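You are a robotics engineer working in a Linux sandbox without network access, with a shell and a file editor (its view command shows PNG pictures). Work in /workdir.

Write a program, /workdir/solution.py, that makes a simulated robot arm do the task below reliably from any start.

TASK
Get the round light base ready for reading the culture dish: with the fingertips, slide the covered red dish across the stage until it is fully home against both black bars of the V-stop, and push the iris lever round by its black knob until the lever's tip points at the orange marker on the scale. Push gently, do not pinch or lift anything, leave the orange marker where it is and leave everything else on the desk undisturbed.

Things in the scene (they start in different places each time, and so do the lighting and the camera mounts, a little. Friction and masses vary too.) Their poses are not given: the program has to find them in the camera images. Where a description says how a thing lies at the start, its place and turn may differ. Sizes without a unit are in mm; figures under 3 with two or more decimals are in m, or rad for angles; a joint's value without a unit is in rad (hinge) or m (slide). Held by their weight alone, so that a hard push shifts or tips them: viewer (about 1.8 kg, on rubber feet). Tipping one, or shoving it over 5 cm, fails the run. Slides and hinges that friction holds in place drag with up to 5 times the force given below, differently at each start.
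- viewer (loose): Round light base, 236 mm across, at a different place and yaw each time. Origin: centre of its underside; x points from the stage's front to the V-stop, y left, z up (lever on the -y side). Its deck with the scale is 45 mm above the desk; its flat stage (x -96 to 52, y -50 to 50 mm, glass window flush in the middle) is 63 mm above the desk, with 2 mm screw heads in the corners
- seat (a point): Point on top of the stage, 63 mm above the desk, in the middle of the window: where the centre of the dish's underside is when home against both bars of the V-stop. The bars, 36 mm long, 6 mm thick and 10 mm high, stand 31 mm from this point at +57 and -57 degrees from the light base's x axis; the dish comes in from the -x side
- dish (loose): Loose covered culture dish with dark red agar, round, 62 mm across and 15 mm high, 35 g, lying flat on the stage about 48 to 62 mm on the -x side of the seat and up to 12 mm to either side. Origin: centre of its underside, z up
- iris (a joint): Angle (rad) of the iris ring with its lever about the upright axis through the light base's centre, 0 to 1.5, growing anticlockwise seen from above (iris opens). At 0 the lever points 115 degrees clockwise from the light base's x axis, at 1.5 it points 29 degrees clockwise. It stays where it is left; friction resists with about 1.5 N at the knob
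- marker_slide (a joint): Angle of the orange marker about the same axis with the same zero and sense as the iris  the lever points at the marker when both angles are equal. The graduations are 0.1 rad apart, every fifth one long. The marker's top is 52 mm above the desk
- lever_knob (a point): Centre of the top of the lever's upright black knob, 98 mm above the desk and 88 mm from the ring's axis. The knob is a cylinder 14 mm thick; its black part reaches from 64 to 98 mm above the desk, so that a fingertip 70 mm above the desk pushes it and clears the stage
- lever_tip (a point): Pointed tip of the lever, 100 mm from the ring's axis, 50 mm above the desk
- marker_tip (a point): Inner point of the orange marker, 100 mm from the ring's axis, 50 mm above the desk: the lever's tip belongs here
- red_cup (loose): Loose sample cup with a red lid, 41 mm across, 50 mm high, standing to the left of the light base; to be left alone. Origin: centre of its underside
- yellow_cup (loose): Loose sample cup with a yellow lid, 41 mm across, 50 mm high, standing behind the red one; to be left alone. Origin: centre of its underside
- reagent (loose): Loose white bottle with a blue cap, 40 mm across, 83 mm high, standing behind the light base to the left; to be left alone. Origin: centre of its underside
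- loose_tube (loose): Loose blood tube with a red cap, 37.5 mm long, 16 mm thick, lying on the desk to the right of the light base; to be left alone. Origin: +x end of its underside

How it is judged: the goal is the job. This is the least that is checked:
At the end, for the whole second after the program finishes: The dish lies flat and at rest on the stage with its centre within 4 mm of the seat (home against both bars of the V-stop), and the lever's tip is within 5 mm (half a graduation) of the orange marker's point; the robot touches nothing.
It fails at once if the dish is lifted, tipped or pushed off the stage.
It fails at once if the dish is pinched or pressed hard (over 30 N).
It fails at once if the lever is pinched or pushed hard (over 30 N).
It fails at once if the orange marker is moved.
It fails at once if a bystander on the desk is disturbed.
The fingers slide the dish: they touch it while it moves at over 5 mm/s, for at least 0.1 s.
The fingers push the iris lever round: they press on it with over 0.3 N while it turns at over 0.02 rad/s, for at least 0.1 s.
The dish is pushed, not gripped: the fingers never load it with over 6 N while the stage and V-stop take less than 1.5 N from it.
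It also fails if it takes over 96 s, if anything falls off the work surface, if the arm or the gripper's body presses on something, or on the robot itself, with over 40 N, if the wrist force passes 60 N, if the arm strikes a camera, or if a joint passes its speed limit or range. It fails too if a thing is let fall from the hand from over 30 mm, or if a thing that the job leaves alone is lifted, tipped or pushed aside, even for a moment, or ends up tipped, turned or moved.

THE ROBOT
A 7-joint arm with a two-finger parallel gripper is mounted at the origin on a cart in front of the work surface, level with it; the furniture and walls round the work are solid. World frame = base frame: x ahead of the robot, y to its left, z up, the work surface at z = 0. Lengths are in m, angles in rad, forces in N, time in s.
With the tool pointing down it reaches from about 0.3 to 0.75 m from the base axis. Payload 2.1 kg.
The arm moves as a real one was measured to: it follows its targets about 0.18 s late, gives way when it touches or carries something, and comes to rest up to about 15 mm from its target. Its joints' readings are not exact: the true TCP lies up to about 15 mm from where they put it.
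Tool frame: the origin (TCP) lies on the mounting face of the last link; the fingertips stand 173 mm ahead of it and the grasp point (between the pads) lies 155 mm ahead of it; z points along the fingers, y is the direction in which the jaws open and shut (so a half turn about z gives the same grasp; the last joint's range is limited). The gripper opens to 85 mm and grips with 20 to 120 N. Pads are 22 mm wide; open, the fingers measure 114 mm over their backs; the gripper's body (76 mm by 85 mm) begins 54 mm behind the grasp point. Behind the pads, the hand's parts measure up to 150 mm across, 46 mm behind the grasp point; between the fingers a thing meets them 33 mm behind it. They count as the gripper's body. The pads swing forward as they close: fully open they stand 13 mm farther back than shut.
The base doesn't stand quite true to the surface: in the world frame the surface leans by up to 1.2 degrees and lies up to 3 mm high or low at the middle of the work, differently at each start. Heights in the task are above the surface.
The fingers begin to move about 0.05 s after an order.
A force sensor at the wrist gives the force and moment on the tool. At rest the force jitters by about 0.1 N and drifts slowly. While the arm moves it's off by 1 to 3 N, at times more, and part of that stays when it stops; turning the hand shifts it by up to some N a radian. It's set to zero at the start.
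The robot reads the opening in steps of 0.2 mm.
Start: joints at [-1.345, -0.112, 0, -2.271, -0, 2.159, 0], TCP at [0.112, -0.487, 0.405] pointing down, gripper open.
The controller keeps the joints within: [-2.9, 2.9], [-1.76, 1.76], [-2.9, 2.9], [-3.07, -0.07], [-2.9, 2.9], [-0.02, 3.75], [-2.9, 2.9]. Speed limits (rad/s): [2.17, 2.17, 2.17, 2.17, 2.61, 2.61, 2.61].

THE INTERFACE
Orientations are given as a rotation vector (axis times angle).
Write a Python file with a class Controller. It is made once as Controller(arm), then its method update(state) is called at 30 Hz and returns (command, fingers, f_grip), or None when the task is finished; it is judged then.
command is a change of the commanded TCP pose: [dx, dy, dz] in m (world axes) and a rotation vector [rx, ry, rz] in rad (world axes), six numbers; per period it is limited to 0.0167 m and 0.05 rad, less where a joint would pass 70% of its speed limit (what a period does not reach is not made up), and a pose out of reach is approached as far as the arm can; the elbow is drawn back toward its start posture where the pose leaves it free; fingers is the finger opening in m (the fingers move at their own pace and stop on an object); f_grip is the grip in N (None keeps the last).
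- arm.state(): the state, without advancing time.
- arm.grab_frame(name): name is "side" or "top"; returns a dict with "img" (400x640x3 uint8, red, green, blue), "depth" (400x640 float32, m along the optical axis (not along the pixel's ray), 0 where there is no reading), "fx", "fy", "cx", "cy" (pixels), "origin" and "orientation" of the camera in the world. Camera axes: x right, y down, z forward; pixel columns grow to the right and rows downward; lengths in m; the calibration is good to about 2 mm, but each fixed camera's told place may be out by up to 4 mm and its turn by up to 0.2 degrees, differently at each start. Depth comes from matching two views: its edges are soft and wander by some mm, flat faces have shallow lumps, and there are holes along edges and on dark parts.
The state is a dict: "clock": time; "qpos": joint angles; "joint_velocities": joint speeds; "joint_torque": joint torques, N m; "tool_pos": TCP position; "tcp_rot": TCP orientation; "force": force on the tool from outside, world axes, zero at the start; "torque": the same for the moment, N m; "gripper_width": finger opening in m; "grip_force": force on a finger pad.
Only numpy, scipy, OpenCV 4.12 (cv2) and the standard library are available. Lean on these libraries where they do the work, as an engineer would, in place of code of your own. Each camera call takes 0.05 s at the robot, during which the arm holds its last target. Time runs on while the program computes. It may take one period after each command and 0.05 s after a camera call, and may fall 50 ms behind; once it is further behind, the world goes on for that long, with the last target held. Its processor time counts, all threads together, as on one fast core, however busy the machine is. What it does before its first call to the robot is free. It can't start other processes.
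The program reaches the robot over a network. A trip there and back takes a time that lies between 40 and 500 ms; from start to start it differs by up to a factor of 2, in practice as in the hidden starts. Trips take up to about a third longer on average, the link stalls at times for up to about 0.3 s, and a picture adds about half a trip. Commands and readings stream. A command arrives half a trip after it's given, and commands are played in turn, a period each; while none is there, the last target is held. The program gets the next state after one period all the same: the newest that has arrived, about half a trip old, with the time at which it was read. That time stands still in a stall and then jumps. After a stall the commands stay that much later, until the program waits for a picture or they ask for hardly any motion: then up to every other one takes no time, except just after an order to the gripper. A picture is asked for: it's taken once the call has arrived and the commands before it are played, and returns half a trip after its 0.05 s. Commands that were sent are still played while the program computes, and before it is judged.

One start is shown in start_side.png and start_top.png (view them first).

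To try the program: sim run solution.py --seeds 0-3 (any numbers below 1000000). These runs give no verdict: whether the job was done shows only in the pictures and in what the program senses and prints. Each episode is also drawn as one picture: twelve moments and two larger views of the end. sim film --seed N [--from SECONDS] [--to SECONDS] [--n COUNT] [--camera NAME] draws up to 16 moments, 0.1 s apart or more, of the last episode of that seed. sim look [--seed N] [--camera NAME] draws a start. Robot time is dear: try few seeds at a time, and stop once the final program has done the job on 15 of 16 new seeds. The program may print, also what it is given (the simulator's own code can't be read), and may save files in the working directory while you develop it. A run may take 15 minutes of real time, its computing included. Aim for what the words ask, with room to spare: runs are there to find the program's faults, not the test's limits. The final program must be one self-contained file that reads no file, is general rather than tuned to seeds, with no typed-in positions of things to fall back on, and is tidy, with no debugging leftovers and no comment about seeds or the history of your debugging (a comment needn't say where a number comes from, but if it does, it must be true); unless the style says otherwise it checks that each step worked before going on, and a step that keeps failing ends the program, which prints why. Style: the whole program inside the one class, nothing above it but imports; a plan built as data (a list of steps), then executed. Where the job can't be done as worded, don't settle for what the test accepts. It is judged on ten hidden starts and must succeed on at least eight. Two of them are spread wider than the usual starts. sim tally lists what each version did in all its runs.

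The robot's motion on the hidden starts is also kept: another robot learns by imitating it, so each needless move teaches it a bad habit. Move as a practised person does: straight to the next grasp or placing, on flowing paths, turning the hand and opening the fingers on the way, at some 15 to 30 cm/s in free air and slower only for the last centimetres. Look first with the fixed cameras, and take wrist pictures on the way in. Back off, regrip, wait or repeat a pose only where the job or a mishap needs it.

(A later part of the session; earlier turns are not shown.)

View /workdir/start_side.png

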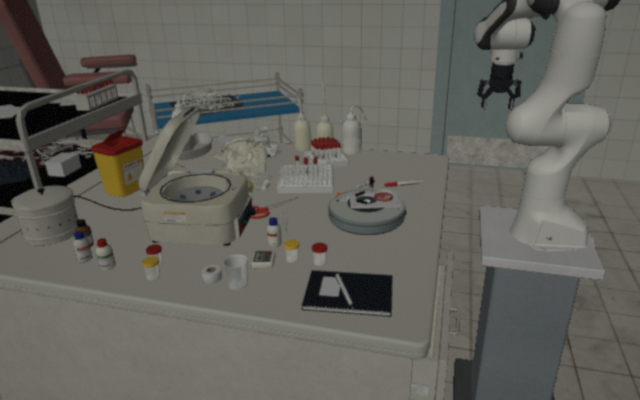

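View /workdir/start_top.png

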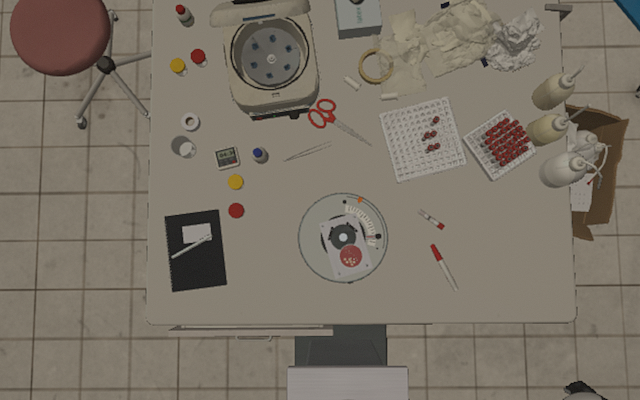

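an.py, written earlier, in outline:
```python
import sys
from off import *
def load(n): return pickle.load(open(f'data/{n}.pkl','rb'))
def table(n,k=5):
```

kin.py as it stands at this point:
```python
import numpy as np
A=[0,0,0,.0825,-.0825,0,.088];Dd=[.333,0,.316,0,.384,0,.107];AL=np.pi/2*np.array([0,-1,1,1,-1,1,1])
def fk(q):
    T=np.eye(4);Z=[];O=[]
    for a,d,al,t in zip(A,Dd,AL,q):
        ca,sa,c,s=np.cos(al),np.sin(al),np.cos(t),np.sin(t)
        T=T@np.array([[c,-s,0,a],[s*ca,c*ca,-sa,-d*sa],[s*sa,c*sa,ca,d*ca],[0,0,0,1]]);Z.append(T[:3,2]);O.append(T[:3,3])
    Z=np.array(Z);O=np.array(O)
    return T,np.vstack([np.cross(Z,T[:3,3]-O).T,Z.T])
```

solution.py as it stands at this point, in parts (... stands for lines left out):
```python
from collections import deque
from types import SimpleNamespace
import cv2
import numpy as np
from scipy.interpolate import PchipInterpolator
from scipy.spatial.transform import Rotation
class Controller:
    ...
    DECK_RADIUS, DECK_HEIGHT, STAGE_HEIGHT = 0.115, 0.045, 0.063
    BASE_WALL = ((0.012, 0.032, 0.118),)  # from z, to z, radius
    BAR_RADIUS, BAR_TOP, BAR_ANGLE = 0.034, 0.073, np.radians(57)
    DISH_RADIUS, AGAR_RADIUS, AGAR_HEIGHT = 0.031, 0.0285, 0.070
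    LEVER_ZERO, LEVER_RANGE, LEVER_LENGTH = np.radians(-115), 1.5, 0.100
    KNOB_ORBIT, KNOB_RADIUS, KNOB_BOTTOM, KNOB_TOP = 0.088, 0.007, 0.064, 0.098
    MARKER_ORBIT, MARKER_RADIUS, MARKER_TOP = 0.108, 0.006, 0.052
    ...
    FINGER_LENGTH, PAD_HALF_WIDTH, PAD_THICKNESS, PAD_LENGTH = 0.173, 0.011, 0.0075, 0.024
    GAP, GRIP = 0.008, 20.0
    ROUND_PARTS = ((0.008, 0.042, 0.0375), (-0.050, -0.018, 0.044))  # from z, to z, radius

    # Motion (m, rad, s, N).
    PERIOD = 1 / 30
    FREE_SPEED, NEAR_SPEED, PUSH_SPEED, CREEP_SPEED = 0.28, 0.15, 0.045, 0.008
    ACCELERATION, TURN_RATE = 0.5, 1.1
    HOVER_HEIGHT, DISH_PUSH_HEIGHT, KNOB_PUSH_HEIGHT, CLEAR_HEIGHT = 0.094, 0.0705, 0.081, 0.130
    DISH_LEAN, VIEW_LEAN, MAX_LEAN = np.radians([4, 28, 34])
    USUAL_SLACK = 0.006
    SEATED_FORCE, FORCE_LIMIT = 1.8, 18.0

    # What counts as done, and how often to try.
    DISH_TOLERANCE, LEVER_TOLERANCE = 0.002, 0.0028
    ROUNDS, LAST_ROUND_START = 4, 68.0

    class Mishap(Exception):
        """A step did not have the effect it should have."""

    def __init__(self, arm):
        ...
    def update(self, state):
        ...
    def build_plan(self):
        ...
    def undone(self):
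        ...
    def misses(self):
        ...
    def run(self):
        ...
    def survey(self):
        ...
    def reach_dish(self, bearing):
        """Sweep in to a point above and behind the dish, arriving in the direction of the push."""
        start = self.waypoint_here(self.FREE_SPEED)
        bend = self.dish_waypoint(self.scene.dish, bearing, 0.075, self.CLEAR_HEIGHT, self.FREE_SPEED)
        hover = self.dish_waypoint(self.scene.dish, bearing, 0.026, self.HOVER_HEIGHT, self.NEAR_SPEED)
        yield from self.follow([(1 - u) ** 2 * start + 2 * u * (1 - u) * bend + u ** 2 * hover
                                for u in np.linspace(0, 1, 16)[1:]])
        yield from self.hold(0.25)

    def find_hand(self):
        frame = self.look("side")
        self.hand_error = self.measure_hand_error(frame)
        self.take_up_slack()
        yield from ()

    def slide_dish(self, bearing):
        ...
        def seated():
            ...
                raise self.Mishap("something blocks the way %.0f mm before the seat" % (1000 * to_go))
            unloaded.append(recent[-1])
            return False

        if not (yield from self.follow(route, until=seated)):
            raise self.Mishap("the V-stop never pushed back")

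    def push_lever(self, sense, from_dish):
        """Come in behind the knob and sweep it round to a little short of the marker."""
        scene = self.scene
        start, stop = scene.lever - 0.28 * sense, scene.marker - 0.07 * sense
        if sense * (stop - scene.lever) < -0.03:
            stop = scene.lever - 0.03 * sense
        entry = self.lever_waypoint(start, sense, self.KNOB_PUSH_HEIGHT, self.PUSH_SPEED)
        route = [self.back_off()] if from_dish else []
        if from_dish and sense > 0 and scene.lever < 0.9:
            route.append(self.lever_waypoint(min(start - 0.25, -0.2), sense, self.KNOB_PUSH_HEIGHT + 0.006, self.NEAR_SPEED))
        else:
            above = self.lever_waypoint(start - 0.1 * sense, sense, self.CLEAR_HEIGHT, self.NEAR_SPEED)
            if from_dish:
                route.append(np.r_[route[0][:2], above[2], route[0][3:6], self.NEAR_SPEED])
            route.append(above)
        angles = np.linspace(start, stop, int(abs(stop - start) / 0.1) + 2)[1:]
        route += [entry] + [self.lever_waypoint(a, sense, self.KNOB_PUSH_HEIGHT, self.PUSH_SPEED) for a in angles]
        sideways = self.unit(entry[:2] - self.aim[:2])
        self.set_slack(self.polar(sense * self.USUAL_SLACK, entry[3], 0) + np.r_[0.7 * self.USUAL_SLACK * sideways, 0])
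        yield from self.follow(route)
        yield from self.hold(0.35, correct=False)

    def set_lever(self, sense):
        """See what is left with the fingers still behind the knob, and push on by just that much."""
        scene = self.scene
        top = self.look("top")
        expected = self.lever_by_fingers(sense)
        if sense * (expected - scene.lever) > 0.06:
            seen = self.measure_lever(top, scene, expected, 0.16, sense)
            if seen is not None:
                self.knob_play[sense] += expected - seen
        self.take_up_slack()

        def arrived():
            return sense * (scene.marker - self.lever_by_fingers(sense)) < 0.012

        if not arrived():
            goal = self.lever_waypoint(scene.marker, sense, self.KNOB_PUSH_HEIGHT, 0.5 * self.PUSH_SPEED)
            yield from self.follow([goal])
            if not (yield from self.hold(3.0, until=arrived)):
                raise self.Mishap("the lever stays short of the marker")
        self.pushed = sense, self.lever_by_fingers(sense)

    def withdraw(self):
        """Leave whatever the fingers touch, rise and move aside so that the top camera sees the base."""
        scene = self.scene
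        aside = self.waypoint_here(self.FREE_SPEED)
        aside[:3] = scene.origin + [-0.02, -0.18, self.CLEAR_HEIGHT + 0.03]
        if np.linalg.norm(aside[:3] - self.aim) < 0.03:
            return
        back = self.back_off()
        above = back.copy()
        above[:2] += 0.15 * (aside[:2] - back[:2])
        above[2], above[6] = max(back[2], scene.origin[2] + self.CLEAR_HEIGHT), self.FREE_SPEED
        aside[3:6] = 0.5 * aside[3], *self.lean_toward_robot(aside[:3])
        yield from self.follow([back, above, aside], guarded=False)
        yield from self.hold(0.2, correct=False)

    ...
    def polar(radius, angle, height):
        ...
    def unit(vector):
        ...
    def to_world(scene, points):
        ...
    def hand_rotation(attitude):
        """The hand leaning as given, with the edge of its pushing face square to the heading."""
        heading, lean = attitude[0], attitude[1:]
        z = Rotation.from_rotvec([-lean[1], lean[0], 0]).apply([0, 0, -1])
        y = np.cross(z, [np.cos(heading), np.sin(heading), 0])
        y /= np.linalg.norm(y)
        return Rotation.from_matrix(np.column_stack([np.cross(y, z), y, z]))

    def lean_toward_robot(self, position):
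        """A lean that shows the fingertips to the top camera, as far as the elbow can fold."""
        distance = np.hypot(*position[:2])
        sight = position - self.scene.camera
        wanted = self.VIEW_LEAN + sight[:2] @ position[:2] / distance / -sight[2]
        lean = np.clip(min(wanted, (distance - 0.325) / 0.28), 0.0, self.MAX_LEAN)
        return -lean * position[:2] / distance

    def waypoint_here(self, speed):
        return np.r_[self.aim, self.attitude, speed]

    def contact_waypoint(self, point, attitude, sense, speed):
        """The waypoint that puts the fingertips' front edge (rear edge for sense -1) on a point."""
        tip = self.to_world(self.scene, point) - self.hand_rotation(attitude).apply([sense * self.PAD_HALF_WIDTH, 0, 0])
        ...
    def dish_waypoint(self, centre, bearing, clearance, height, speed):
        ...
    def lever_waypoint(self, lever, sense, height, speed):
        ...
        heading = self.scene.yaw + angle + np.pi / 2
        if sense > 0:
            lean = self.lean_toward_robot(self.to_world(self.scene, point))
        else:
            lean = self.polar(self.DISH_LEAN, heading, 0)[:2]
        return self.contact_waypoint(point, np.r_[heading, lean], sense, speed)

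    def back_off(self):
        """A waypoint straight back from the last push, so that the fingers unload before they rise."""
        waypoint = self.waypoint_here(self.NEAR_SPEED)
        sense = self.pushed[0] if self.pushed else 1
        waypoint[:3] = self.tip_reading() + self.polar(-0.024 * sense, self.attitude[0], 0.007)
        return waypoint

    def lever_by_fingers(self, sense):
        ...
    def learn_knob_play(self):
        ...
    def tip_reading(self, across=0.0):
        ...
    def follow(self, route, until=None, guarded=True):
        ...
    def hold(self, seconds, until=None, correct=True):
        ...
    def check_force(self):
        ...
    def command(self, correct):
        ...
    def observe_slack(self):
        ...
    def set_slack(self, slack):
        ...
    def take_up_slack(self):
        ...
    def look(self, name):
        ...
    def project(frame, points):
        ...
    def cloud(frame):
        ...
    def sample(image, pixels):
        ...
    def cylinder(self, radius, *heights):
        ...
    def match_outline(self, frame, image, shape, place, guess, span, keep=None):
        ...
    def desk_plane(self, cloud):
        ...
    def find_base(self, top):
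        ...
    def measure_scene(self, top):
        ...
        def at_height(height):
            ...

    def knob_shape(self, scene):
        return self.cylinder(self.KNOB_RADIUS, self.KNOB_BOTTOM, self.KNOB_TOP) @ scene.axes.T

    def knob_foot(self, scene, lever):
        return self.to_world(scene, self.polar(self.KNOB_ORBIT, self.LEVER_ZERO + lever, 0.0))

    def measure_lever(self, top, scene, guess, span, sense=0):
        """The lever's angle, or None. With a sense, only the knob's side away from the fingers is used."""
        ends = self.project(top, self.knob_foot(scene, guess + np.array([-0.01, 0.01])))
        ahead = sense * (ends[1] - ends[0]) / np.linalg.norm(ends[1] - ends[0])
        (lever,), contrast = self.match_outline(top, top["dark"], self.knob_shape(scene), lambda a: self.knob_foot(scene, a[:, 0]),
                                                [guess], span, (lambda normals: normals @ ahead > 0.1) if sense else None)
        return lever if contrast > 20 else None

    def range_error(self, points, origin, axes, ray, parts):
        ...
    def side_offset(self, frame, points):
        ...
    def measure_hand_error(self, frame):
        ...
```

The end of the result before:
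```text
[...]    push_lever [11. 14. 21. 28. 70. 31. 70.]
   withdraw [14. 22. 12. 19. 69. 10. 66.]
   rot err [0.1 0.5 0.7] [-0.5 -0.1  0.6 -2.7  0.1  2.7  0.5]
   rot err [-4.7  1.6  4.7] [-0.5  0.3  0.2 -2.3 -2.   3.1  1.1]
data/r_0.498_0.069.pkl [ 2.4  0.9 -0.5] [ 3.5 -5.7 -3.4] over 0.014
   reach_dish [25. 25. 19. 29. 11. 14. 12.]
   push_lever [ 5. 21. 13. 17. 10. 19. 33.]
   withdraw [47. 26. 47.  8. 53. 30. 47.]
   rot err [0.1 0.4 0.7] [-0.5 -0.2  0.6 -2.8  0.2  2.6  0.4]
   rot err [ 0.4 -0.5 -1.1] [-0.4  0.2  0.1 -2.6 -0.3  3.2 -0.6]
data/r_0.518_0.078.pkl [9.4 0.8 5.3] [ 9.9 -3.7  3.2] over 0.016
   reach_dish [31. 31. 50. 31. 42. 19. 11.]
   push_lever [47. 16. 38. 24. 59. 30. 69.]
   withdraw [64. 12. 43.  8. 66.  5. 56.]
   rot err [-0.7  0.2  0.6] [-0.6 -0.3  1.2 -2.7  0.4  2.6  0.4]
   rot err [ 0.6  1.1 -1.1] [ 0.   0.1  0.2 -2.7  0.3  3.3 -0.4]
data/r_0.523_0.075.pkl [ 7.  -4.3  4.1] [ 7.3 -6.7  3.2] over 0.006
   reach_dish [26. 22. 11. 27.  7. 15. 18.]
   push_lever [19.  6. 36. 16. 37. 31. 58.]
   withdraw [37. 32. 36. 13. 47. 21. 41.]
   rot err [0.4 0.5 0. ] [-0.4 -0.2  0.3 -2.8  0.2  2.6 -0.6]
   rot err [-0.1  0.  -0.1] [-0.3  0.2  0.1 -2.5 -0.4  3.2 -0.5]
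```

```bash
cd /workdir; python3 - <<'E'
s=open('solution.py').read()
def rep(a,b):
    global s
    assert s.count(a)==1,a
    s=s.replace(a,b)
a=s.index('    def lean_toward_robot');b=s.index('    def waypoint_here')
s=s[:a]+'''    def view_lean(self, position):
        """A lean, back and to the right, that shows the fingertips to the top camera.

        Leaning straight back would line the hand up with the forearm, where the wrist is singular.
        Near the robot the lean back is limited by how far the elbow folds.
        """
        distance = np.hypot(*position[:2])
        outward = position[:2] / distance
        sight = position - self.scene.camera
        back = np.clip(self.BACK_LEAN + sight[:2] @ outward / -sight[2], 0.0, max(distance - 0.325, 0.0) / 0.28)
        return -back * outward + self.SIDE_LEAN * np.array([outward[1], -outward[0]])

'''+s[b:]
s=s.replace('lean_toward_robot','view_lean')
rep("DISH_LEAN, VIEW_LEAN, MAX_LEAN = np.radians([4, 28, 34])","DISH_LEAN, BACK_LEAN, SIDE_LEAN = np.radians([4, 15, 22])")
rep("aside[3:6] = 0.5 * aside[3], *self.view_lean(aside[:3])","aside[4:6] = self.view_lean(aside[:3])")
open('solution.py','w').write(s)
E
cat > ik.py <<'E'
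from an import *
from kin import *
q0=np.array([-1.345,-.112,0,-2.271,0,2.159,0])
def step(q,p,r,k,w):
    T,J=fk(q);e=np.r_[p-T[:3,3],(r*R.from_matrix(T[:3,:3]).inv()).as_rotvec()];Jp=J.T@np.linalg.inv(J@J.T+1e-4*np.eye(6))
    return q+Jp@e+k*(np.eye(7)-Jp@J)@(w*(q0-q))
if __name__=='__main__':
  np.set_printoptions(precision=2)
  runs=[pickle.load(open(f,'rb')) for f in sorted(glob.glob('data/r_*'))]
  for w in([0,1,1,1,1,1,0],[0,0,1,0,0,0,0],[0,0,1,0,1,0,0],[0,1,1,1,1,1,1]):
    for k in(.01,.02,.05):
        E=[]
        for L,P,*_ in runs:
            q=q0.copy();Q=[]
            for st,aim,sl,att,nm in L:
                r=Controller.hand_rotation(att);q=step(q,aim+sl-r.apply([0,0,.173]),r,k,np.array(w));Q.append(q)
            E.append([Q[p[1]-1][2]-p[2]['qpos'][2] for p in P[2:4]])
        print(w,k,np.array(E).T.ravel())
E
python3 ik.py
```

```text
[0, 1, 1, 1, 1, 1, 0] 0.01 [ 0.02 -0.04  0.05  0.01 -0.38  0.04 -0.2  -2.28  0.04  0.11 -0.02  0.08]
[0, 1, 1, 1, 1, 1, 0] 0.02 [-0.11 -0.17 -0.11 -0.13 -0.61 -0.05  0.14 -2.29  0.26  0.02 -0.03  0.03]
[0, 1, 1, 1, 1, 1, 0] 0.05 [-0.32 -0.37 -0.37 -0.35 -0.94 -0.2   0.39 -2.32  0.5   0.05 -0.16 -0.01]
[0, 0, 1, 0, 0, 0, 0] 0.01 [ 0.06  0.01  0.1   0.05 -0.26  0.06 -0.51 -2.28 -0.12  0.14 -0.03  0.13]
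[0, 0, 1, 0, 0, 0, 0] 0.02 [-0.05 -0.09 -0.04 -0.06 -0.45 -0.01 -0.1  -2.26 -0.11  0.03  0.04  0.1 ]
[0, 0, 1, 0, 0, 0, 0] 0.05 [-0.26 -0.3  -0.31 -0.28 -0.81 -0.15  0.21 -2.35 -0.11  0.05 -0.03  0.08]
[0, 0, 1, 0, 1, 0, 0] 0.01 [ 0.02 -0.04  0.05  0.01 -0.36  0.03 -0.26 -2.28  0.02  0.11 -0.02  0.07]
[0, 0, 1, 0, 1, 0, 0] 0.02 [-0.11 -0.17 -0.11 -0.12 -0.59 -0.06  0.12 -2.29  0.22  0.02 -0.03  0.03]
[0, 0, 1, 0, 1, 0, 0] 0.05 [-0.33 -0.38 -0.37 -0.35 -0.93 -0.21  0.38 -2.32  0.43  0.05 -0.17 -0.02]
[0, 1, 1, 1, 1, 1, 1] 0.01 [-0.   -0.05  0.07  0.03 -0.34 -0.02 -0.06 -2.37  0.31  0.09 -0.07  0.09]
[0, 1, 1, 1, 1, 1, 1] 0.02 [-0.14 -0.18 -0.07 -0.08 -0.53 -0.14  0.21 -2.43  0.57 -0.01 -0.11  0.06]
[0, 1, 1, 1, 1, 1, 1] 0.05 [-0.35 -0.37 -0.29 -0.26 -0.79 -0.33  0.36 -2.51  0.75  0.02 -0.25  0.04]
```

```bash
cd /workdir; cat > ik2.py <<'E'
from ik import *
np.set_printoptions(precision=2)
for n in('r_0.475_0.048','r_0.518_0.078'):
    L,P,*_=load(n);q=q0.copy();Q=[]
    for st,aim,sl,att,nm in L:
        r=Controller.hand_rotation(att);q=step(q,aim+sl-r.apply([0,0,.173]),r,.012,np.array([0,1,1,1,1,1,0]));Q.append(q)
    for i in range(21,len(L),10):print('%.1f %-10s'%(L[i][0]['clock'],L[i][4][:10]),L[i][0]['qpos'],Q[i-21])
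E
python3 ik2.py
```

```text
1.9 reach_dish [-1.34 -0.11  0.   -2.28 -0.    2.16 -0.  ] [-1.34 -0.12  0.   -2.28  0.    2.16 -0.  ]
2.2 reach_dish [-1.3  -0.17  0.02 -2.37  0.    2.18 -0.03] [-1.32 -0.18  0.02 -2.37  0.01  2.19 -0.04]
2.5 reach_dish [-1.2  -0.34  0.07 -2.58  0.04  2.22 -0.1 ] [-1.24 -0.35  0.06 -2.58  0.04  2.23 -0.12]
2.8 reach_dish [-1.09 -0.47  0.11 -2.73  0.09  2.24 -0.14] [-1.11 -0.52  0.12 -2.77  0.1   2.26 -0.17]
3.2 reach_dish [-0.89 -0.6   0.19 -2.88  0.18  2.28 -0.15] [-0.93 -0.64  0.19 -2.9   0.18  2.29 -0.18]
3.5 reach_dish [-0.68 -0.64  0.31 -2.95  0.29  2.35 -0.15] [-0.72 -0.67  0.28 -2.97  0.26  2.34 -0.15]
3.8 reach_dish [-0.54 -0.61  0.41 -2.97  0.35  2.43 -0.13] [-0.53 -0.59  0.37 -2.97  0.32  2.44 -0.1 ]
4.2 reach_dish [-0.47 -0.45  0.54 -2.91  0.37  2.56 -0.09] [-0.41 -0.42  0.46 -2.9   0.32  2.56 -0.04]
5.2 slide_dish [-0.44 -0.22  0.56 -2.81  0.23  2.67  0.01] [-0.4  -0.23  0.53 -2.81  0.22  2.67  0.04]
5.5 slide_dish [-0.44 -0.22  0.56 -2.81  0.23  2.67  0.01] [-0.39 -0.19  0.5  -2.79  0.18  2.69  0.06]
5.9 slide_dish [-0.41 -0.19  0.53 -2.79  0.16  2.69  0.06] [-0.37 -0.16  0.48 -2.78  0.14  2.7   0.09]
6.2 slide_dish [-0.38 -0.12  0.48 -2.76  0.09  2.71  0.12] [-0.37 -0.1   0.47 -2.74  0.07  2.72  0.14]
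6.6 slide_dish [-0.34 -0.05  0.43 -2.71  0.02  2.72  0.16] [-0.36 -0.04  0.44 -2.7   0.01  2.73  0.19]
6.9 slide_dish [-0.31 -0.01  0.37 -2.66 -0.02  2.72  0.18] [-0.34  0.01  0.41 -2.65 -0.04  2.73  0.21]
7.1 slide_dish [-0.28  0.02  0.34 -2.63 -0.03  2.72  0.19] [-0.32  0.04  0.38 -2.6  -0.07  2.71  0.23]
7.5 slide_dish [-0.24  0.06  0.29 -2.58 -0.05  2.72  0.19] [-0.3   0.08  0.35 -2.56 -0.09  2.7   0.24]
7.9 slide_dish [-0.21  0.1   0.25 -2.54 -0.06  2.71  0.19] [-0.28  0.12  0.32 -2.51 -0.11  2.69  0.24]
8.2 slide_dish [-0.18  0.11  0.22 -2.51 -0.06  2.7   0.19] [-0.26  0.13  0.3  -2.49 -0.11  2.68  0.24]
8.5 slide_dish [-0.15  0.12  0.19 -2.51 -0.06  2.69  0.19] [-0.24  0.14  0.28 -2.47 -0.11  2.67  0.24]
8.9 push_lever [-0.13  0.12  0.17 -2.5  -0.06  2.69  0.19] [-0.23  0.14  0.26 -2.47 -0.1   2.67  0.23]
9.2 push_lever [-0.11  0.12  0.15 -2.5  -0.06  2.68  0.19] [-0.21  0.15  0.24 -2.46 -0.1   2.67  0.23]
9.6 push_lever [-0.09  0.12  0.14 -2.5  -0.06  2.68  0.19] [-0.19  0.13  0.23 -2.47 -0.09  2.67  0.23]
9.9 push_lever [-0.07  0.07  0.12 -2.57 -0.06  2.73  0.31] [-0.17  0.02  0.23 -2.61 -0.05  2.74  0.33]
10.2 push_lever [-0.07  0.01  0.1  -2.69 -0.06  2.9   0.61] [-0.17 -0.03  0.21 -2.72 -0.06  2.91  0.64]
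10.5 push_lever [-0.1  -0.02  0.09 -2.79 -0.13  3.07  0.94] [-0.2  -0.05  0.21 -2.82 -0.1   3.08  0.94]
10.8 push_lever [-0.38 -0.03  0.31 -2.85 -0.3   3.22  1.23] [-0.55 -0.06  0.51 -2.91 -0.11  3.31  1.13]
11.2 push_lever [-0.94 -0.03  0.86 -2.87 -0.2   3.27  1.04] [-0.67  0.01  0.68 -2.9   0.22  3.4   0.56]
11.5 push_lever [-1.38 -0.03  1.32 -2.87 -0.06  3.29  0.76] [-0.6   0.05  0.6  -2.88  0.28  3.42  0.31]
11.9 push_lever [-1.89 -0.05  1.78 -2.85 -0.16  3.31  0.65] [-0.54  0.07  0.5  -2.85  0.28  3.43  0.1 ]
12.2 push_lever [-2.29 -0.08  2.1  -2.81 -0.41  3.33  0.65] [-0.48  0.12  0.41 -2.81  0.24  3.44 -0.1 ]
12.5 push_lever [-2.46 -0.13  2.22 -2.76 -0.58  3.34  0.63] [-0.41  0.16  0.31 -2.76  0.21  3.45 -0.28]
12.9 push_lever [-2.53 -0.19  2.27 -2.69 -0.71  3.36  0.57] [-0.34  0.19  0.23 -2.72  0.17  3.45 -0.44]
13.2 push_lever [-2.57 -0.24  2.3  -2.64 -0.8   3.38  0.5 ] [-0.29  0.23  0.16 -2.67  0.11  3.44 -0.58]
13.5 push_lever [-2.59 -0.29  2.32 -2.57 -0.89  3.4   0.41] [-0.25  0.25  0.11 -2.63  0.05  3.44 -0.71]
13.8 push_lever [-2.59 -0.33  2.32 -2.52 -0.96  3.42  0.34] [-0.21  0.28  0.07 -2.59 -0.01  3.44 -0.82]
14.9 set_lever  [-2.6  -0.38  2.32 -2.46 -1.02  3.44  0.27] [-0.18  0.3   0.04 -2.56 -0.05  3.43 -0.92]
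15.2 set_lever  [-2.6  -0.39  2.32 -2.46 -1.02  3.44  0.27] [-0.18  0.3   0.04 -2.56 -0.05  3.43 -0.92]
15.6 withdraw   [-2.6  -0.39  2.33 -2.44 -1.03  3.44  0.27] [-0.16  0.31  0.03 -2.54 -0.05  3.42 -0.93]
15.9 withdraw   [-2.6  -0.39  2.33 -2.44 -1.03  3.44  0.27] [-0.15  0.31  0.03 -2.54 -0.04  3.42 -0.94]
16.2 withdraw   [-2.6  -0.39  2.33 -2.44 -1.03  3.44  0.27] [-0.15  0.31  0.03 -2.54 -0.04  3.42 -0.94]
16.5 withdraw   [-2.63 -0.38  2.31 -2.44 -1.1   3.45  0.26] [-0.27  0.26  0.08 -2.6  -0.13  3.43 -0.92]
16.9 withdraw   [-2.81 -0.16  2.42 -2.53 -1.01  3.31  0.13] [-1.03  0.08  0.7  -2.64 -0.49  3.27 -0.63]
2.0 reach_dish [-1.34 -0.11  0.   -2.28  0.    2.16 -0.  ] [-1.34 -0.12  0.   -2.28  0.    2.16 -0.  ]
2.3 reach_dish [-1.32 -0.16  0.01 -2.36  0.    2.17 -0.01] [-1.33 -0.19  0.01 -2.37  0.01  2.18 -0.02]
2.6 reach_dish [-1.26 -0.31  0.04 -2.52  0.02  2.18 -0.04] [-1.26 -0.39  0.05 -2.6   0.04  2.21 -0.06]
3.0 reach_dish [-1.15 -0.51  0.09 -2.73  0.07  2.19 -0.05] [-1.14 -0.62  0.11 -2.81  0.1   2.21 -0.08]
3.2 reach_dish [-1.01 -0.71  0.15 -2.89  0.15  2.18 -0.05] [-0.96 -0.83  0.18 -2.97  0.18  2.17 -0.04]
3.6 reach_dish [-0.78 -0.9   0.3  -3.03  0.31  2.14 -0.  ] [-0.71 -0.97  0.29 -3.07  0.29  2.14  0.06]
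4.0 reach_dish [-0.67 -0.99  0.58 -3.05  0.58  2.1   0.01] [-0.44 -0.95  0.41 -3.08  0.4   2.18  0.2 ]
4.2 reach_dish [-0.52 -0.99  0.73 -3.04  0.7   2.13  0.08] [-0.26 -0.78  0.53 -3.03  0.47  2.31  0.31]
4.6 reach_dish [-0.46 -0.85  0.91 -2.95  0.77  2.25  0.13] [-0.18 -0.55  0.64 -2.91  0.46  2.46  0.41]
5.8 slide_dish [-0.61 -0.31  1.17 -2.72  0.44  2.59  0.4 ] [-0.22 -0.31  0.75 -2.78  0.31  2.58  0.53]
6.1 slide_dish [-0.61 -0.31  1.17 -2.72  0.44  2.59  0.4 ] [-0.26 -0.17  0.78 -2.72  0.15  2.64  0.63]
6.5 slide_dish [-0.61 -0.3   1.16 -2.72  0.42  2.59  0.42] [-0.22 -0.16  0.73 -2.72  0.13  2.64  0.64]
6.8 slide_dish [-0.61 -0.22  1.14 -2.7   0.24  2.64  0.55] [-0.21 -0.1   0.7  -2.68  0.03  2.66  0.7 ]
7.2 slide_dish [-0.61 -0.1   1.09 -2.67  0.03  2.67  0.69] [-0.2  -0.03  0.66 -2.65 -0.06  2.68  0.76]
7.5 slide_dish [-0.53 -0.01  0.96 -2.63 -0.12  2.67  0.77] [-0.18  0.02  0.61 -2.61 -0.12  2.68  0.79]
7.8 slide_dish [-0.43  0.03  0.84 -2.6  -0.17  2.67  0.79] [-0.15  0.06  0.56 -2.57 -0.16  2.67  0.79]
8.2 slide_dish [-0.34  0.07  0.73 -2.56 -0.2   2.67  0.79] [-0.12  0.09  0.51 -2.53 -0.19  2.66  0.79]
8.5 slide_dish [-0.26  0.1   0.62 -2.53 -0.21  2.67  0.79] [-0.1   0.12  0.47 -2.49 -0.2   2.65  0.78]
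8.8 slide_dish [-0.19  0.12  0.54 -2.5  -0.21  2.67  0.79] [-0.08  0.13  0.43 -2.48 -0.2   2.64  0.77]
9.2 slide_dish [-0.13  0.12  0.48 -2.5  -0.21  2.67  0.79] [-0.05  0.13  0.41 -2.47 -0.19  2.64  0.76]
9.5 slide_dish [-0.07  0.12  0.42 -2.49 -0.21  2.66  0.79] [-0.03  0.13  0.38 -2.47 -0.19  2.64  0.75]
9.8 push_lever [-0.02  0.12  0.37 -2.49 -0.2   2.66  0.77] [-0.01  0.14  0.35 -2.46 -0.18  2.64  0.74]
10.2 push_lever [ 0.02  0.12  0.33 -2.48 -0.19  2.65  0.77] [ 0.01  0.14  0.33 -2.45 -0.17  2.64  0.73]
10.5 push_lever [ 0.06  0.12  0.3  -2.48 -0.17  2.65  0.76] [ 0.04  0.12  0.32 -2.47 -0.16  2.64  0.74]
10.8 push_lever [ 0.11  0.06  0.27 -2.57 -0.12  2.72  0.87] [ 0.07 -0.01  0.31 -2.64 -0.09  2.76  0.9 ]
11.2 push_lever [ 0.11 -0.02  0.23 -2.72 -0.08  2.9   1.07] [ 0.07 -0.08  0.28 -2.77 -0.04  2.94  1.11]
11.5 push_lever [ 0.12 -0.07  0.18 -2.86 -0.    3.14  1.19] [ 0.11 -0.11  0.21 -2.91  0.1   3.18  1.17]
11.8 push_lever [-0.12 -0.07  0.34 -2.9  -0.08  3.25  1.  ] [-0.12 -0.06  0.36 -2.91 -0.03  3.27  0.91]
12.2 push_lever [-0.3  -0.07  0.51 -2.9  -0.07  3.27  0.78] [-0.27 -0.04  0.5  -2.89  0.03  3.29  0.65]
12.5 push_lever [-0.45 -0.04  0.71 -2.88  0.27  3.28  0.31] [-0.39 -0.    0.65 -2.85  0.29  3.3   0.25]
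12.8 push_lever [-0.31  0.    0.61 -2.83  0.51  3.29 -0.05] [-0.2   0.05  0.49 -2.8   0.49  3.32 -0.12]
13.2 push_lever [-0.13  0.05  0.41 -2.8   0.5   3.31 -0.26] [-0.08  0.09  0.34 -2.77  0.46  3.33 -0.29]
14.3 set_lever  [ 0.01  0.1   0.21 -2.74  0.31  3.32 -0.43] [-0.    0.12  0.25 -2.73  0.39  3.34 -0.43]
14.6 set_lever  [ 0.01  0.1   0.21 -2.74  0.31  3.32 -0.43] [ 0.01  0.13  0.21 -2.72  0.33  3.34 -0.47]
15.0 set_lever  [ 0.02  0.11  0.19 -2.74  0.28  3.32 -0.43] [ 0.02  0.13  0.19 -2.72  0.3   3.34 -0.46]
15.3 set_lever  [ 0.02  0.12  0.17 -2.73  0.23  3.32 -0.43] [ 0.02  0.15  0.17 -2.7   0.25  3.33 -0.47]
15.6 set_lever  [ 0.03  0.13  0.16 -2.71  0.17  3.32 -0.43] [ 0.02  0.16  0.16 -2.68  0.21  3.33 -0.49]
15.9 withdraw   [ 0.03  0.14  0.15 -2.71  0.15  3.32 -0.43] [ 0.01  0.16  0.16 -2.68  0.18  3.33 -0.48]
16.2 withdraw   [ 0.03  0.14  0.15 -2.71  0.13  3.32 -0.43] [-0.01  0.16  0.16 -2.68  0.15  3.33 -0.47]
16.6 withdraw   [ 0.01  0.13  0.15 -2.72  0.09  3.33 -0.4 ] [-0.04  0.12  0.19 -2.74  0.12  3.34 -0.44]
16.9 withdraw   [-0.29  0.07  0.32 -2.74 -0.37  3.31 -0.06] [-1.21 -0.01  1.18 -2.79 -0.41  3.28 -0.05]
```

```bash
cd /workdir; python3 - <<'E'
s=open('solution.py').read()
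def rep(a,b):
    global s
    assert s.count(a)==1,a
    s=s.replace(a,b)
rep('''        yield from self.follow([(1 - u) ** 2 * start + 2 * u * (1 - u) * bend + u ** 2 * hover
                                for u in np.linspace(0, 1, 16)[1:]])
''','''        controls = np.array([start, bend, hover])
        controls[:, :2] = [(np.hypot(x, y), np.arctan2(y, x)) for x, y in controls[:, :2]]
        controls[1, 0] = max(controls[1, 0], self.NEAREST_REACH)
        u = np.linspace(0, 1, 16)[1:, None]
        route = np.hstack([(1 - u) ** 2, 2 * u * (1 - u), u ** 2]) @ controls
        route[:, :3] = self.polar(*route[:, :3].T)
        yield from self.follow(route)
''')
rep('"""Sweep in to a point above and behind the dish, arriving in the direction of the push."""','"""Swing round the robot\'s base, on a Bezier curve, to a point above and behind the dish."""')
rep("max(distance - 0.325, 0.0) / 0.28)","max(distance - self.NEAREST_REACH, 0.0) / self.WRIST_TO_TIP)")
rep("    GAP, GRIP","    WRIST_TO_TIP, NEAREST_REACH = 0.28, 0.32\n    GAP, GRIP")
rep("scene.marker - self.lever_by_fingers(sense)) < 0.012","target - self.lever_by_fingers(sense)) < 0.012")
rep("goal = self.lever_waypoint(scene.marker,","goal = self.lever_waypoint(target,")
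rep("        self.take_up_slack()\n\n        def arrived","        self.take_up_slack()\n        target = scene.marker - sense * self.LEVER_RUN_ON\n\n        def arrived")
rep("    USUAL_SLACK = 0.006\n","    USUAL_SLACK = 0.006\n    LEVER_RUN_ON = 0.008  # the lever turns about this much further while the fingers stop and leave\n")
rep("self.pushed = sense, self.lever_by_fingers(sense)","self.pushed = sense, self.lever_by_fingers(sense) + sense * self.LEVER_RUN_ON")
open('solution.py','w').write(s)
E
cat > scr.py <<'E'
from ik import *
from types import SimpleNamespace as N
import solution
np.set_printoptions(precision=2)
def trial(rng,cw=False):
    o=np.array([rng.uniform(.44,.61),rng.uniform(-.13,.2),0]);yaw=rng.uniform(-.5,.5)
    sc=N(origin=o,yaw=yaw,axes=R.from_euler('z',yaw).as_matrix(),camera=np.array([rng.uniform(.46,.53),.06,1.41]),dish=np.array([rng.uniform(-.062,-.048),rng.uniform(-.012,.012)]),lever=rng.uniform(0,.55),marker=rng.uniform(.8,1.45))
    if cw: sc.lever,sc.marker=sc.marker,sc.lever
    class C(solution.Controller):
        n=0
        def survey(s):
            s.n+=1;s.scene=sc
            if s.n>1:sc.dish=np.zeros(2);sc.lever=sc.marker
        def look(s,n):s.trip=.1
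        def measure_hand_error(s,f):return np.zeros(3)
        def measure_lever(s,*a):return None
        def observe_slack(s):s.slack=s.slack*.9
    c=C(None);q=q0.copy();T=fk(q)[0];p=T[:3,3].copy();r=R.from_matrix(T[:3,:3]);Q=[];S=[];mx=0
    while 1:
        tip=(p+r.apply([.011,0,.173])-o)@sc.axes;F=np.zeros(3)
        if np.hypot(*tip[:2])<.028 and tip[2]<.075:F=-3*sc.axes[:,0]
        out=c.update(dict(tool_pos=p.copy(),tcp_rot=r.as_rotvec(),force=F,clock=len(Q)/30))
        if out is None:break
        d=out[0];mx=max(mx,np.linalg.norm(d[:3])/.0167,np.linalg.norm(d[3:])/.05);p=p+d[:3];r=R.from_rotvec(d[3:])*r
        q=step(q,p,r,.012,np.array([0,1,1,1,1,1,0]));Q.append(q);S.append(c.routine.gi_yieldfrom.__name__)
    Q=np.array(Q);V=np.abs(np.diff(Q,axis=0))*30/np.array([2.17]*4+[2.61]*3);i,j=np.unravel_index(V.argmax(),V.shape)
    return o[:2],yaw,V.max(),S[i],j+1,Q[100:].min(0),Q[100:].max(0),mx,len(Q)/30
import io,contextlib
rng=np.random.default_rng(0)
with contextlib.redirect_stdout(io.StringIO()) as f: Rs=[trial(rng,len(sys.argv)>1) for _ in range(80)]
print(set(f.getvalue().split('\n')))
for r in sorted(Rs,key=lambda r:-r[2])[:8]:print(r[0],'%.2f %.2f'%r[1:3],*r[3:7],'%.2f %.1f'%r[7:])
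print(np.min([r[5] for r in Rs],0),np.max([r[6] for r in Rs],0),max(r[7] for r in Rs),np.median([r[2] for r in Rs]))
E
python3 scr.py; python3 scr.py cw
```

```text
{'Done: dish 0.0 mm from the seat, lever 0.0 mm from the marker', ''}
[0.46 0.11] 0.03 0.85 push_lever 5 [-0.19 -0.32 -0.12 -2.88 -0.08  2.52 -1.56] [ 0.01  0.12  0.62 -2.51  1.04  2.77  0.48] 0.87 11.4
[0.45 0.15] -0.12 0.84 push_lever 5 [-0.14 -0.34 -0.14 -2.83 -0.12  2.51 -1.37] [ 0.11  0.08  0.72 -2.56  1.04  2.76  0.73] 0.88 11.9
[0.44 0.03] -0.32 0.81 push_lever 5 [-0.27 -0.35 -0.25 -2.91 -0.06  2.51 -1.43] [-0.02  0.04  0.62 -2.6   0.98  2.75  0.73] 0.80 11.4
[0.51 0.19] -0.00 0.81 push_lever 5 [-0.3  -0.16  0.13 -2.64 -0.24  2.52 -1.41] [ 0.04  0.26  0.75 -2.35  0.99  2.76  0.86] 0.92 12.0
[0.49 0.06] -0.36 0.81 push_lever 5 [-0.32 -0.21 -0.1  -2.77 -0.16  2.56 -1.3 ] [-0.1   0.1   0.69 -2.54  1.1   2.76  0.79] 0.82 11.6
[ 0.55 -0.04] -0.46 0.78 push_lever 5 [-0.6  -0.02  0.12 -2.62 -0.22  2.61 -1.66] [-0.31  0.28  0.58 -2.32  1.12  2.78  0.86] 0.77 11.7
[0.49 0.05] -0.06 0.77 push_lever 5 [-0.32 -0.3  -0.08 -2.89 -0.07  2.51 -1.33] [-0.15  0.12  0.53 -2.51  0.99  2.77  0.33] 0.86 11.0
[ 0.54 -0.11] -0.25 0.75 push_lever 5 [-0.75 -0.03  0.17 -2.66 -0.15  2.61 -1.57] [-0.43  0.29  0.47 -2.31  1.07  2.79  0.42] 0.85 10.6
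[-1.05 -0.4  -0.25 -2.99 -0.28  2.46 -2.69] [ 0.12  0.55  0.81 -2.06  1.15  2.87  1.37] 0.9369948917105082 0.5304417090755944
{'', 'Done: dish 0.0 mm from the seat, lever 0.0 mm from the marker'}
[ 0.53 -0.1 ] 0.48 0.88 withdraw 7 [-0.62 -0.   -0.04 -2.62 -0.22  2.21 -2.03] [-0.2   0.49  0.28 -1.84  0.94  2.71 -0.64] 0.86 12.2
[ 0.56 -0.12] 0.26 0.81 withdraw 7 [-0.75  0.11 -0.02 -2.44 -0.2   2.14 -1.7 ] [-0.28  0.58  0.29 -1.69  0.94  2.68 -0.56] 0.78 11.0
[ 0.49 -0.07] 0.17 0.80 withdraw 7 [-0.51 -0.15 -0.09 -2.8  -0.16  2.26 -1.63] [-0.25  0.37  0.32 -2.02  0.93  2.76 -0.31] 0.80 11.1
[0.5  0.01] 0.47 0.77 withdraw 7 [-0.45 -0.11 -0.16 -2.76 -0.19  2.27 -1.64] [-0.07  0.38  0.32 -2.03  0.81  2.73 -0.55] 0.88 11.6
[ 0.54 -0.1 ] -0.11 0.76 withdraw 5 [-0.58 -0.03 -0.06 -2.68 -0.2   2.22 -1.09] [-0.28  0.5   0.37 -1.82  1.    2.74 -0.05] 0.75 12.6
[ 0.56 -0.07] 0.47 0.76 withdraw 7 [-0.58  0.04 -0.06 -2.58 -0.23  2.17 -1.57] [-0.16  0.54  0.34 -1.78  0.9   2.7  -0.46] 0.81 12.6
[ 0.54 -0.11] -0.25 0.75 withdraw 5 [-0.68 -0.03  0.01 -2.66 -0.18  2.19 -1.13] [-0.35  0.49  0.47 -1.83  0.94  2.72  0.42] 0.75 11.7
[0.58 0.08] 0.46 0.74 withdraw 7 [-0.43  0.02  0.   -2.56 -0.23  2.14 -1.45] [ 0.03  0.61  0.48 -1.65  0.84  2.69 -0.25] 0.88 12.0
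[-0.75 -0.4  -0.37 -2.99 -0.28  2.09 -2.03] [ 0.27  0.7   0.81 -1.49  1.    2.78  1.37] 1.0284786806750228 0.6645700749726581
```

```bash
cd /workdir; python3 - <<'E'
s=open('solution.py').read()
def rep(a,b):
    global s
    assert s.count(a)==1,a
    s=s.replace(a,b)
a=s.index('    def push_lever');b=s.index('        self.take_up_slack()\n        target')
s=s[:a]+'''    def push_lever(self, sense, from_dish):
        """Come in behind the knob and sweep it round to a little short of the marker."""
        scene, low = self.scene, self.KNOB_PUSH_HEIGHT
        start = scene.lever - 0.28 * sense
        stop = scene.lever + sense * max(abs(scene.marker - scene.lever) - 0.07, -0.03)
        sweep = [self.lever_waypoint(angle, sense, low, self.PUSH_SPEED)
                 for angle in np.linspace(start, stop, int(abs(stop - start) / 0.1) + 2)]
        approach = [self.back_off()] if from_dish else []
        if from_dish and sense > 0 and scene.lever < 0.9:
            approach.append(self.lever_waypoint(min(start - 0.25, -0.2), sense, low + 0.005, self.NEAR_SPEED))
        else:
            above = self.lever_waypoint(start - 0.1 * sense, sense, self.CLEAR_HEIGHT, self.NEAR_SPEED)
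            if from_dish:
                approach.append(np.r_[approach[0][:2], above[2:]])
            approach.append(above)
        sideways = np.r_[self.unit(sweep[0][:2] - self.aim[:2]), 0]
        self.set_slack(self.USUAL_SLACK * (self.polar(sense, sweep[0][3], 0) + 0.7 * sideways))
        yield from self.follow(self.turn_evenly(approach + sweep[:2]) + sweep[2:])
        yield from self.hold(0.35, correct=False)

    def set_lever(self, sense):
        """See what is left with the fingers still behind the knob, and push on by just that much."""
        scene = self.scene
        if sense > 0 and self.lever_by_fingers(sense) > scene.lever - 0.5 and scene.marker - scene.lever > 0.15:
            top = self.look("top")
            expected = self.lever_by_fingers(sense)
            seen = self.measure_lever(top, scene, expected, 0.16, leading_side=True)
            if seen is not None:
                self.knob_play = {way: play + expected - seen for way, play in self.knob_play.items()}
        else:
            yield from self.hold(self.trip + 0.2, correct=False)
'''+s[b:]
rep("sense > 0 and self.lever_by_fingers(sense) > scene.lever - 0.5 and scene.marker - scene.lever > 0.15","scene.marker - scene.lever > 0.15")
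rep('"""See what is left with the fingers still behind the knob, and push on by just that much."""','''"""See what is left with the fingers still behind the knob, and push on by just that much.

        Where the hand hides the knob, or the sweep was too short to be sure of touching it, the joints alone tell.
        """''')
rep('''    def back_off(self):''','''    def turn_evenly(self, route):
        """The route with the hand's turn spread over its whole length."""
        knots = np.array([self.waypoint_here(0)] + route)
        shares = np.cumsum(np.linalg.norm(np.diff(knots[:, :3], axis=0), axis=1))
        knots[1:, 3:6] = self.attitude + np.outer(shares / shares[-1], knots[-1, 3:6] - self.attitude)
        return list(knots[1:])

    def back_off(self):''')
rep('''        aside[4:6] = self.view_lean(aside[:3])
        yield from self.follow([back, above, aside], guarded=False)''','''        aside[4:6] = self.view_lean(aside[:3])
        yield from self.follow(self.turn_evenly([back, above, aside]), guarded=False)''')
rep('''span, sense=0):
        """The lever's angle, or None. With a sense, only the knob's side away from the fingers is used."""''','''span, leading_side=False):
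        """The lever's angle, or None. With black fingers behind the black knob, only its leading side shows."""''')
rep("ahead = sense * (ends[1] - ends[0]) / np.linalg.norm(ends[1] - ends[0])","ahead = self.unit(ends[1] - ends[0])")
rep('''        (lever,), contrast = self.match_outline(top, top["dark"], self.knob_shape(scene), lambda a: self.knob_foot(scene, a[:, 0]),
                                                [guess], span, (lambda normals: normals @ ahead > 0.1) if sense else None)
        return lever if contrast > 20 else None''','''        (lever,), contrast = self.match_outline(
            top, top["dark"], self.knob_shape(scene), lambda a: self.knob_foot(scene, a[:, 0]), [guess], span,
            (lambda normals: normals @ ahead > 0.1) if leading_side else None)
        return lever if contrast > 15 else None''')
rep("0.5, 1.1","0.5, 0.9")
rep("0.002, 0.0028","0.002, 0.003")
open('solution.py','w').write(s)
E
python3 scr.py; python3 scr.py cw | tail -4;  cat solution.py tail.py > dev.py; rm data/r_*; sim run dev.py --seeds 4-7
```

```text
[ 0.53 -0.1 ] 0.48 0.86 withdraw 7 [-0.68  0.   -0.02 -2.63 -0.22  2.29 -2.03] [-0.23  0.47  0.28 -1.89  0.94  2.71 -0.64] 1.29 12.2
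[0.57 0.03] 0.03 0.84 push_lever 7 [-0.43 -0.05 -0.03 -2.64 -0.25  2.19 -0.99] [-0.06  0.58  0.54 -1.73  0.82  2.71  0.26] 1.52 13.2
[ 0.56 -0.12] 0.26 0.83 withdraw 7 [-0.81  0.12 -0.01 -2.46 -0.17  2.18 -1.69] [-0.31  0.58  0.3  -1.7   0.92  2.7  -0.57] 0.83 11.4
[-0.81 -0.4  -0.29 -2.99 -0.28  2.1  -2.03] [ 0.24  0.7   0.81 -1.5   0.99  2.78  1.37] 1.6647119769232932 0.7260976984368588
seed 4: ran (18.99 s, 0.16 s of it while the program computed)
  peaks (forces smoothed over 0.04 s; joint_speed as a share of its limit): {'wrist_N': 5.5, 'joint_speed': 0.6}
  printed:
    Done: dish 0.1 mm from the seat, lever 0.6 mm from the marker
    hand [ 9.6 -3.9  3.6] play {1: -0.003, -1: -0.007} over -0.006 trip 0.50
    r_0.518_0.078
seed 5: ran (26.94 s, 0.22 s of it while the program computed)
  peaks (forces smoothed over 0.04 s; joint_speed as a share of its limit): {'wrist_N': 4.9, 'joint_speed': 0.71}
  printed:
    Done: dish 0.4 mm from the seat, lever 0.6 mm from the marker
    hand [7.  0.3 4.1] play {1: -0.071, -1: -0.067} over -0.006 trip 0.41
    r_0.475_0.048
seed 6: ran (15.93 s, 0.22 s of it while the program computed)
  peaks (forces smoothed over 0.04 s; joint_speed as a share of its limit): {'wrist_N': 3.84, 'joint_speed': 0.61}
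  printed:
    Done: dish 0.2 mm from the seat, lever 1.3 mm from the marker
    hand [5.7 0.6 6.4] play {1: -0.041, -1: -0.035} over -0.013 trip 0.39
    r_0.503_0.050
seed 7: ran (16.85 s, 0.15 s of it while the program computed)
  peaks (forces smoothed over 0.04 s; joint_speed as a share of its limit): {'wrist_N': 4.31, 'joint_speed': 0.63}
  printed:
    Done: dish 0.1 mm from the seat, lever 0.6 mm from the marker
    hand [ 7.9 -0.5 -0.1] play {1: -0.045, -1: -0.04} over -0.006 trip 0.36
    r_0.488_0.062
seed 4 drawn, picture: /workdir/pics/film_17_4.png
seed 5 drawn, picture: /workdir/pics/film_17_5.png
seed 6 drawn, picture: /workdir/pics/film_17_6.png
seed 7 drawn, picture: /workdir/pics/film_17_7.png
4 run
Traceback (most recent call last):
  File "/workdir/scr.py", line 30, in <module>
    with contextlib.redirect_stdout(io.StringIO()) as f: Rs=[trial(rng,len(sys.argv)>1) for _ in range(80)]
                                                             ~~~~~^^^^^^^^^^^^^^^^^^^^^
  File "/workdir/scr.py", line 22, in trial
    out=c.update(dict(tool_pos=p.copy(),tcp_rot=r.as_rotvec(),force=F,clock=len(Q)/30))
  File "/workdir/solution.py", line 69, in update
    command = next(self.routine, None)
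  File "/workdir/solution.py", line 121, in run
    yield from action(*arguments)
  File "/workdir/solution.py", line 213, in set_lever
    seen = self.measure_lever(top, scene, expected, 0.16, leading_side=True)
TypeError: trial.<locals>.C.measure_lever() got an unexpected keyword argument 'leading_side'
```

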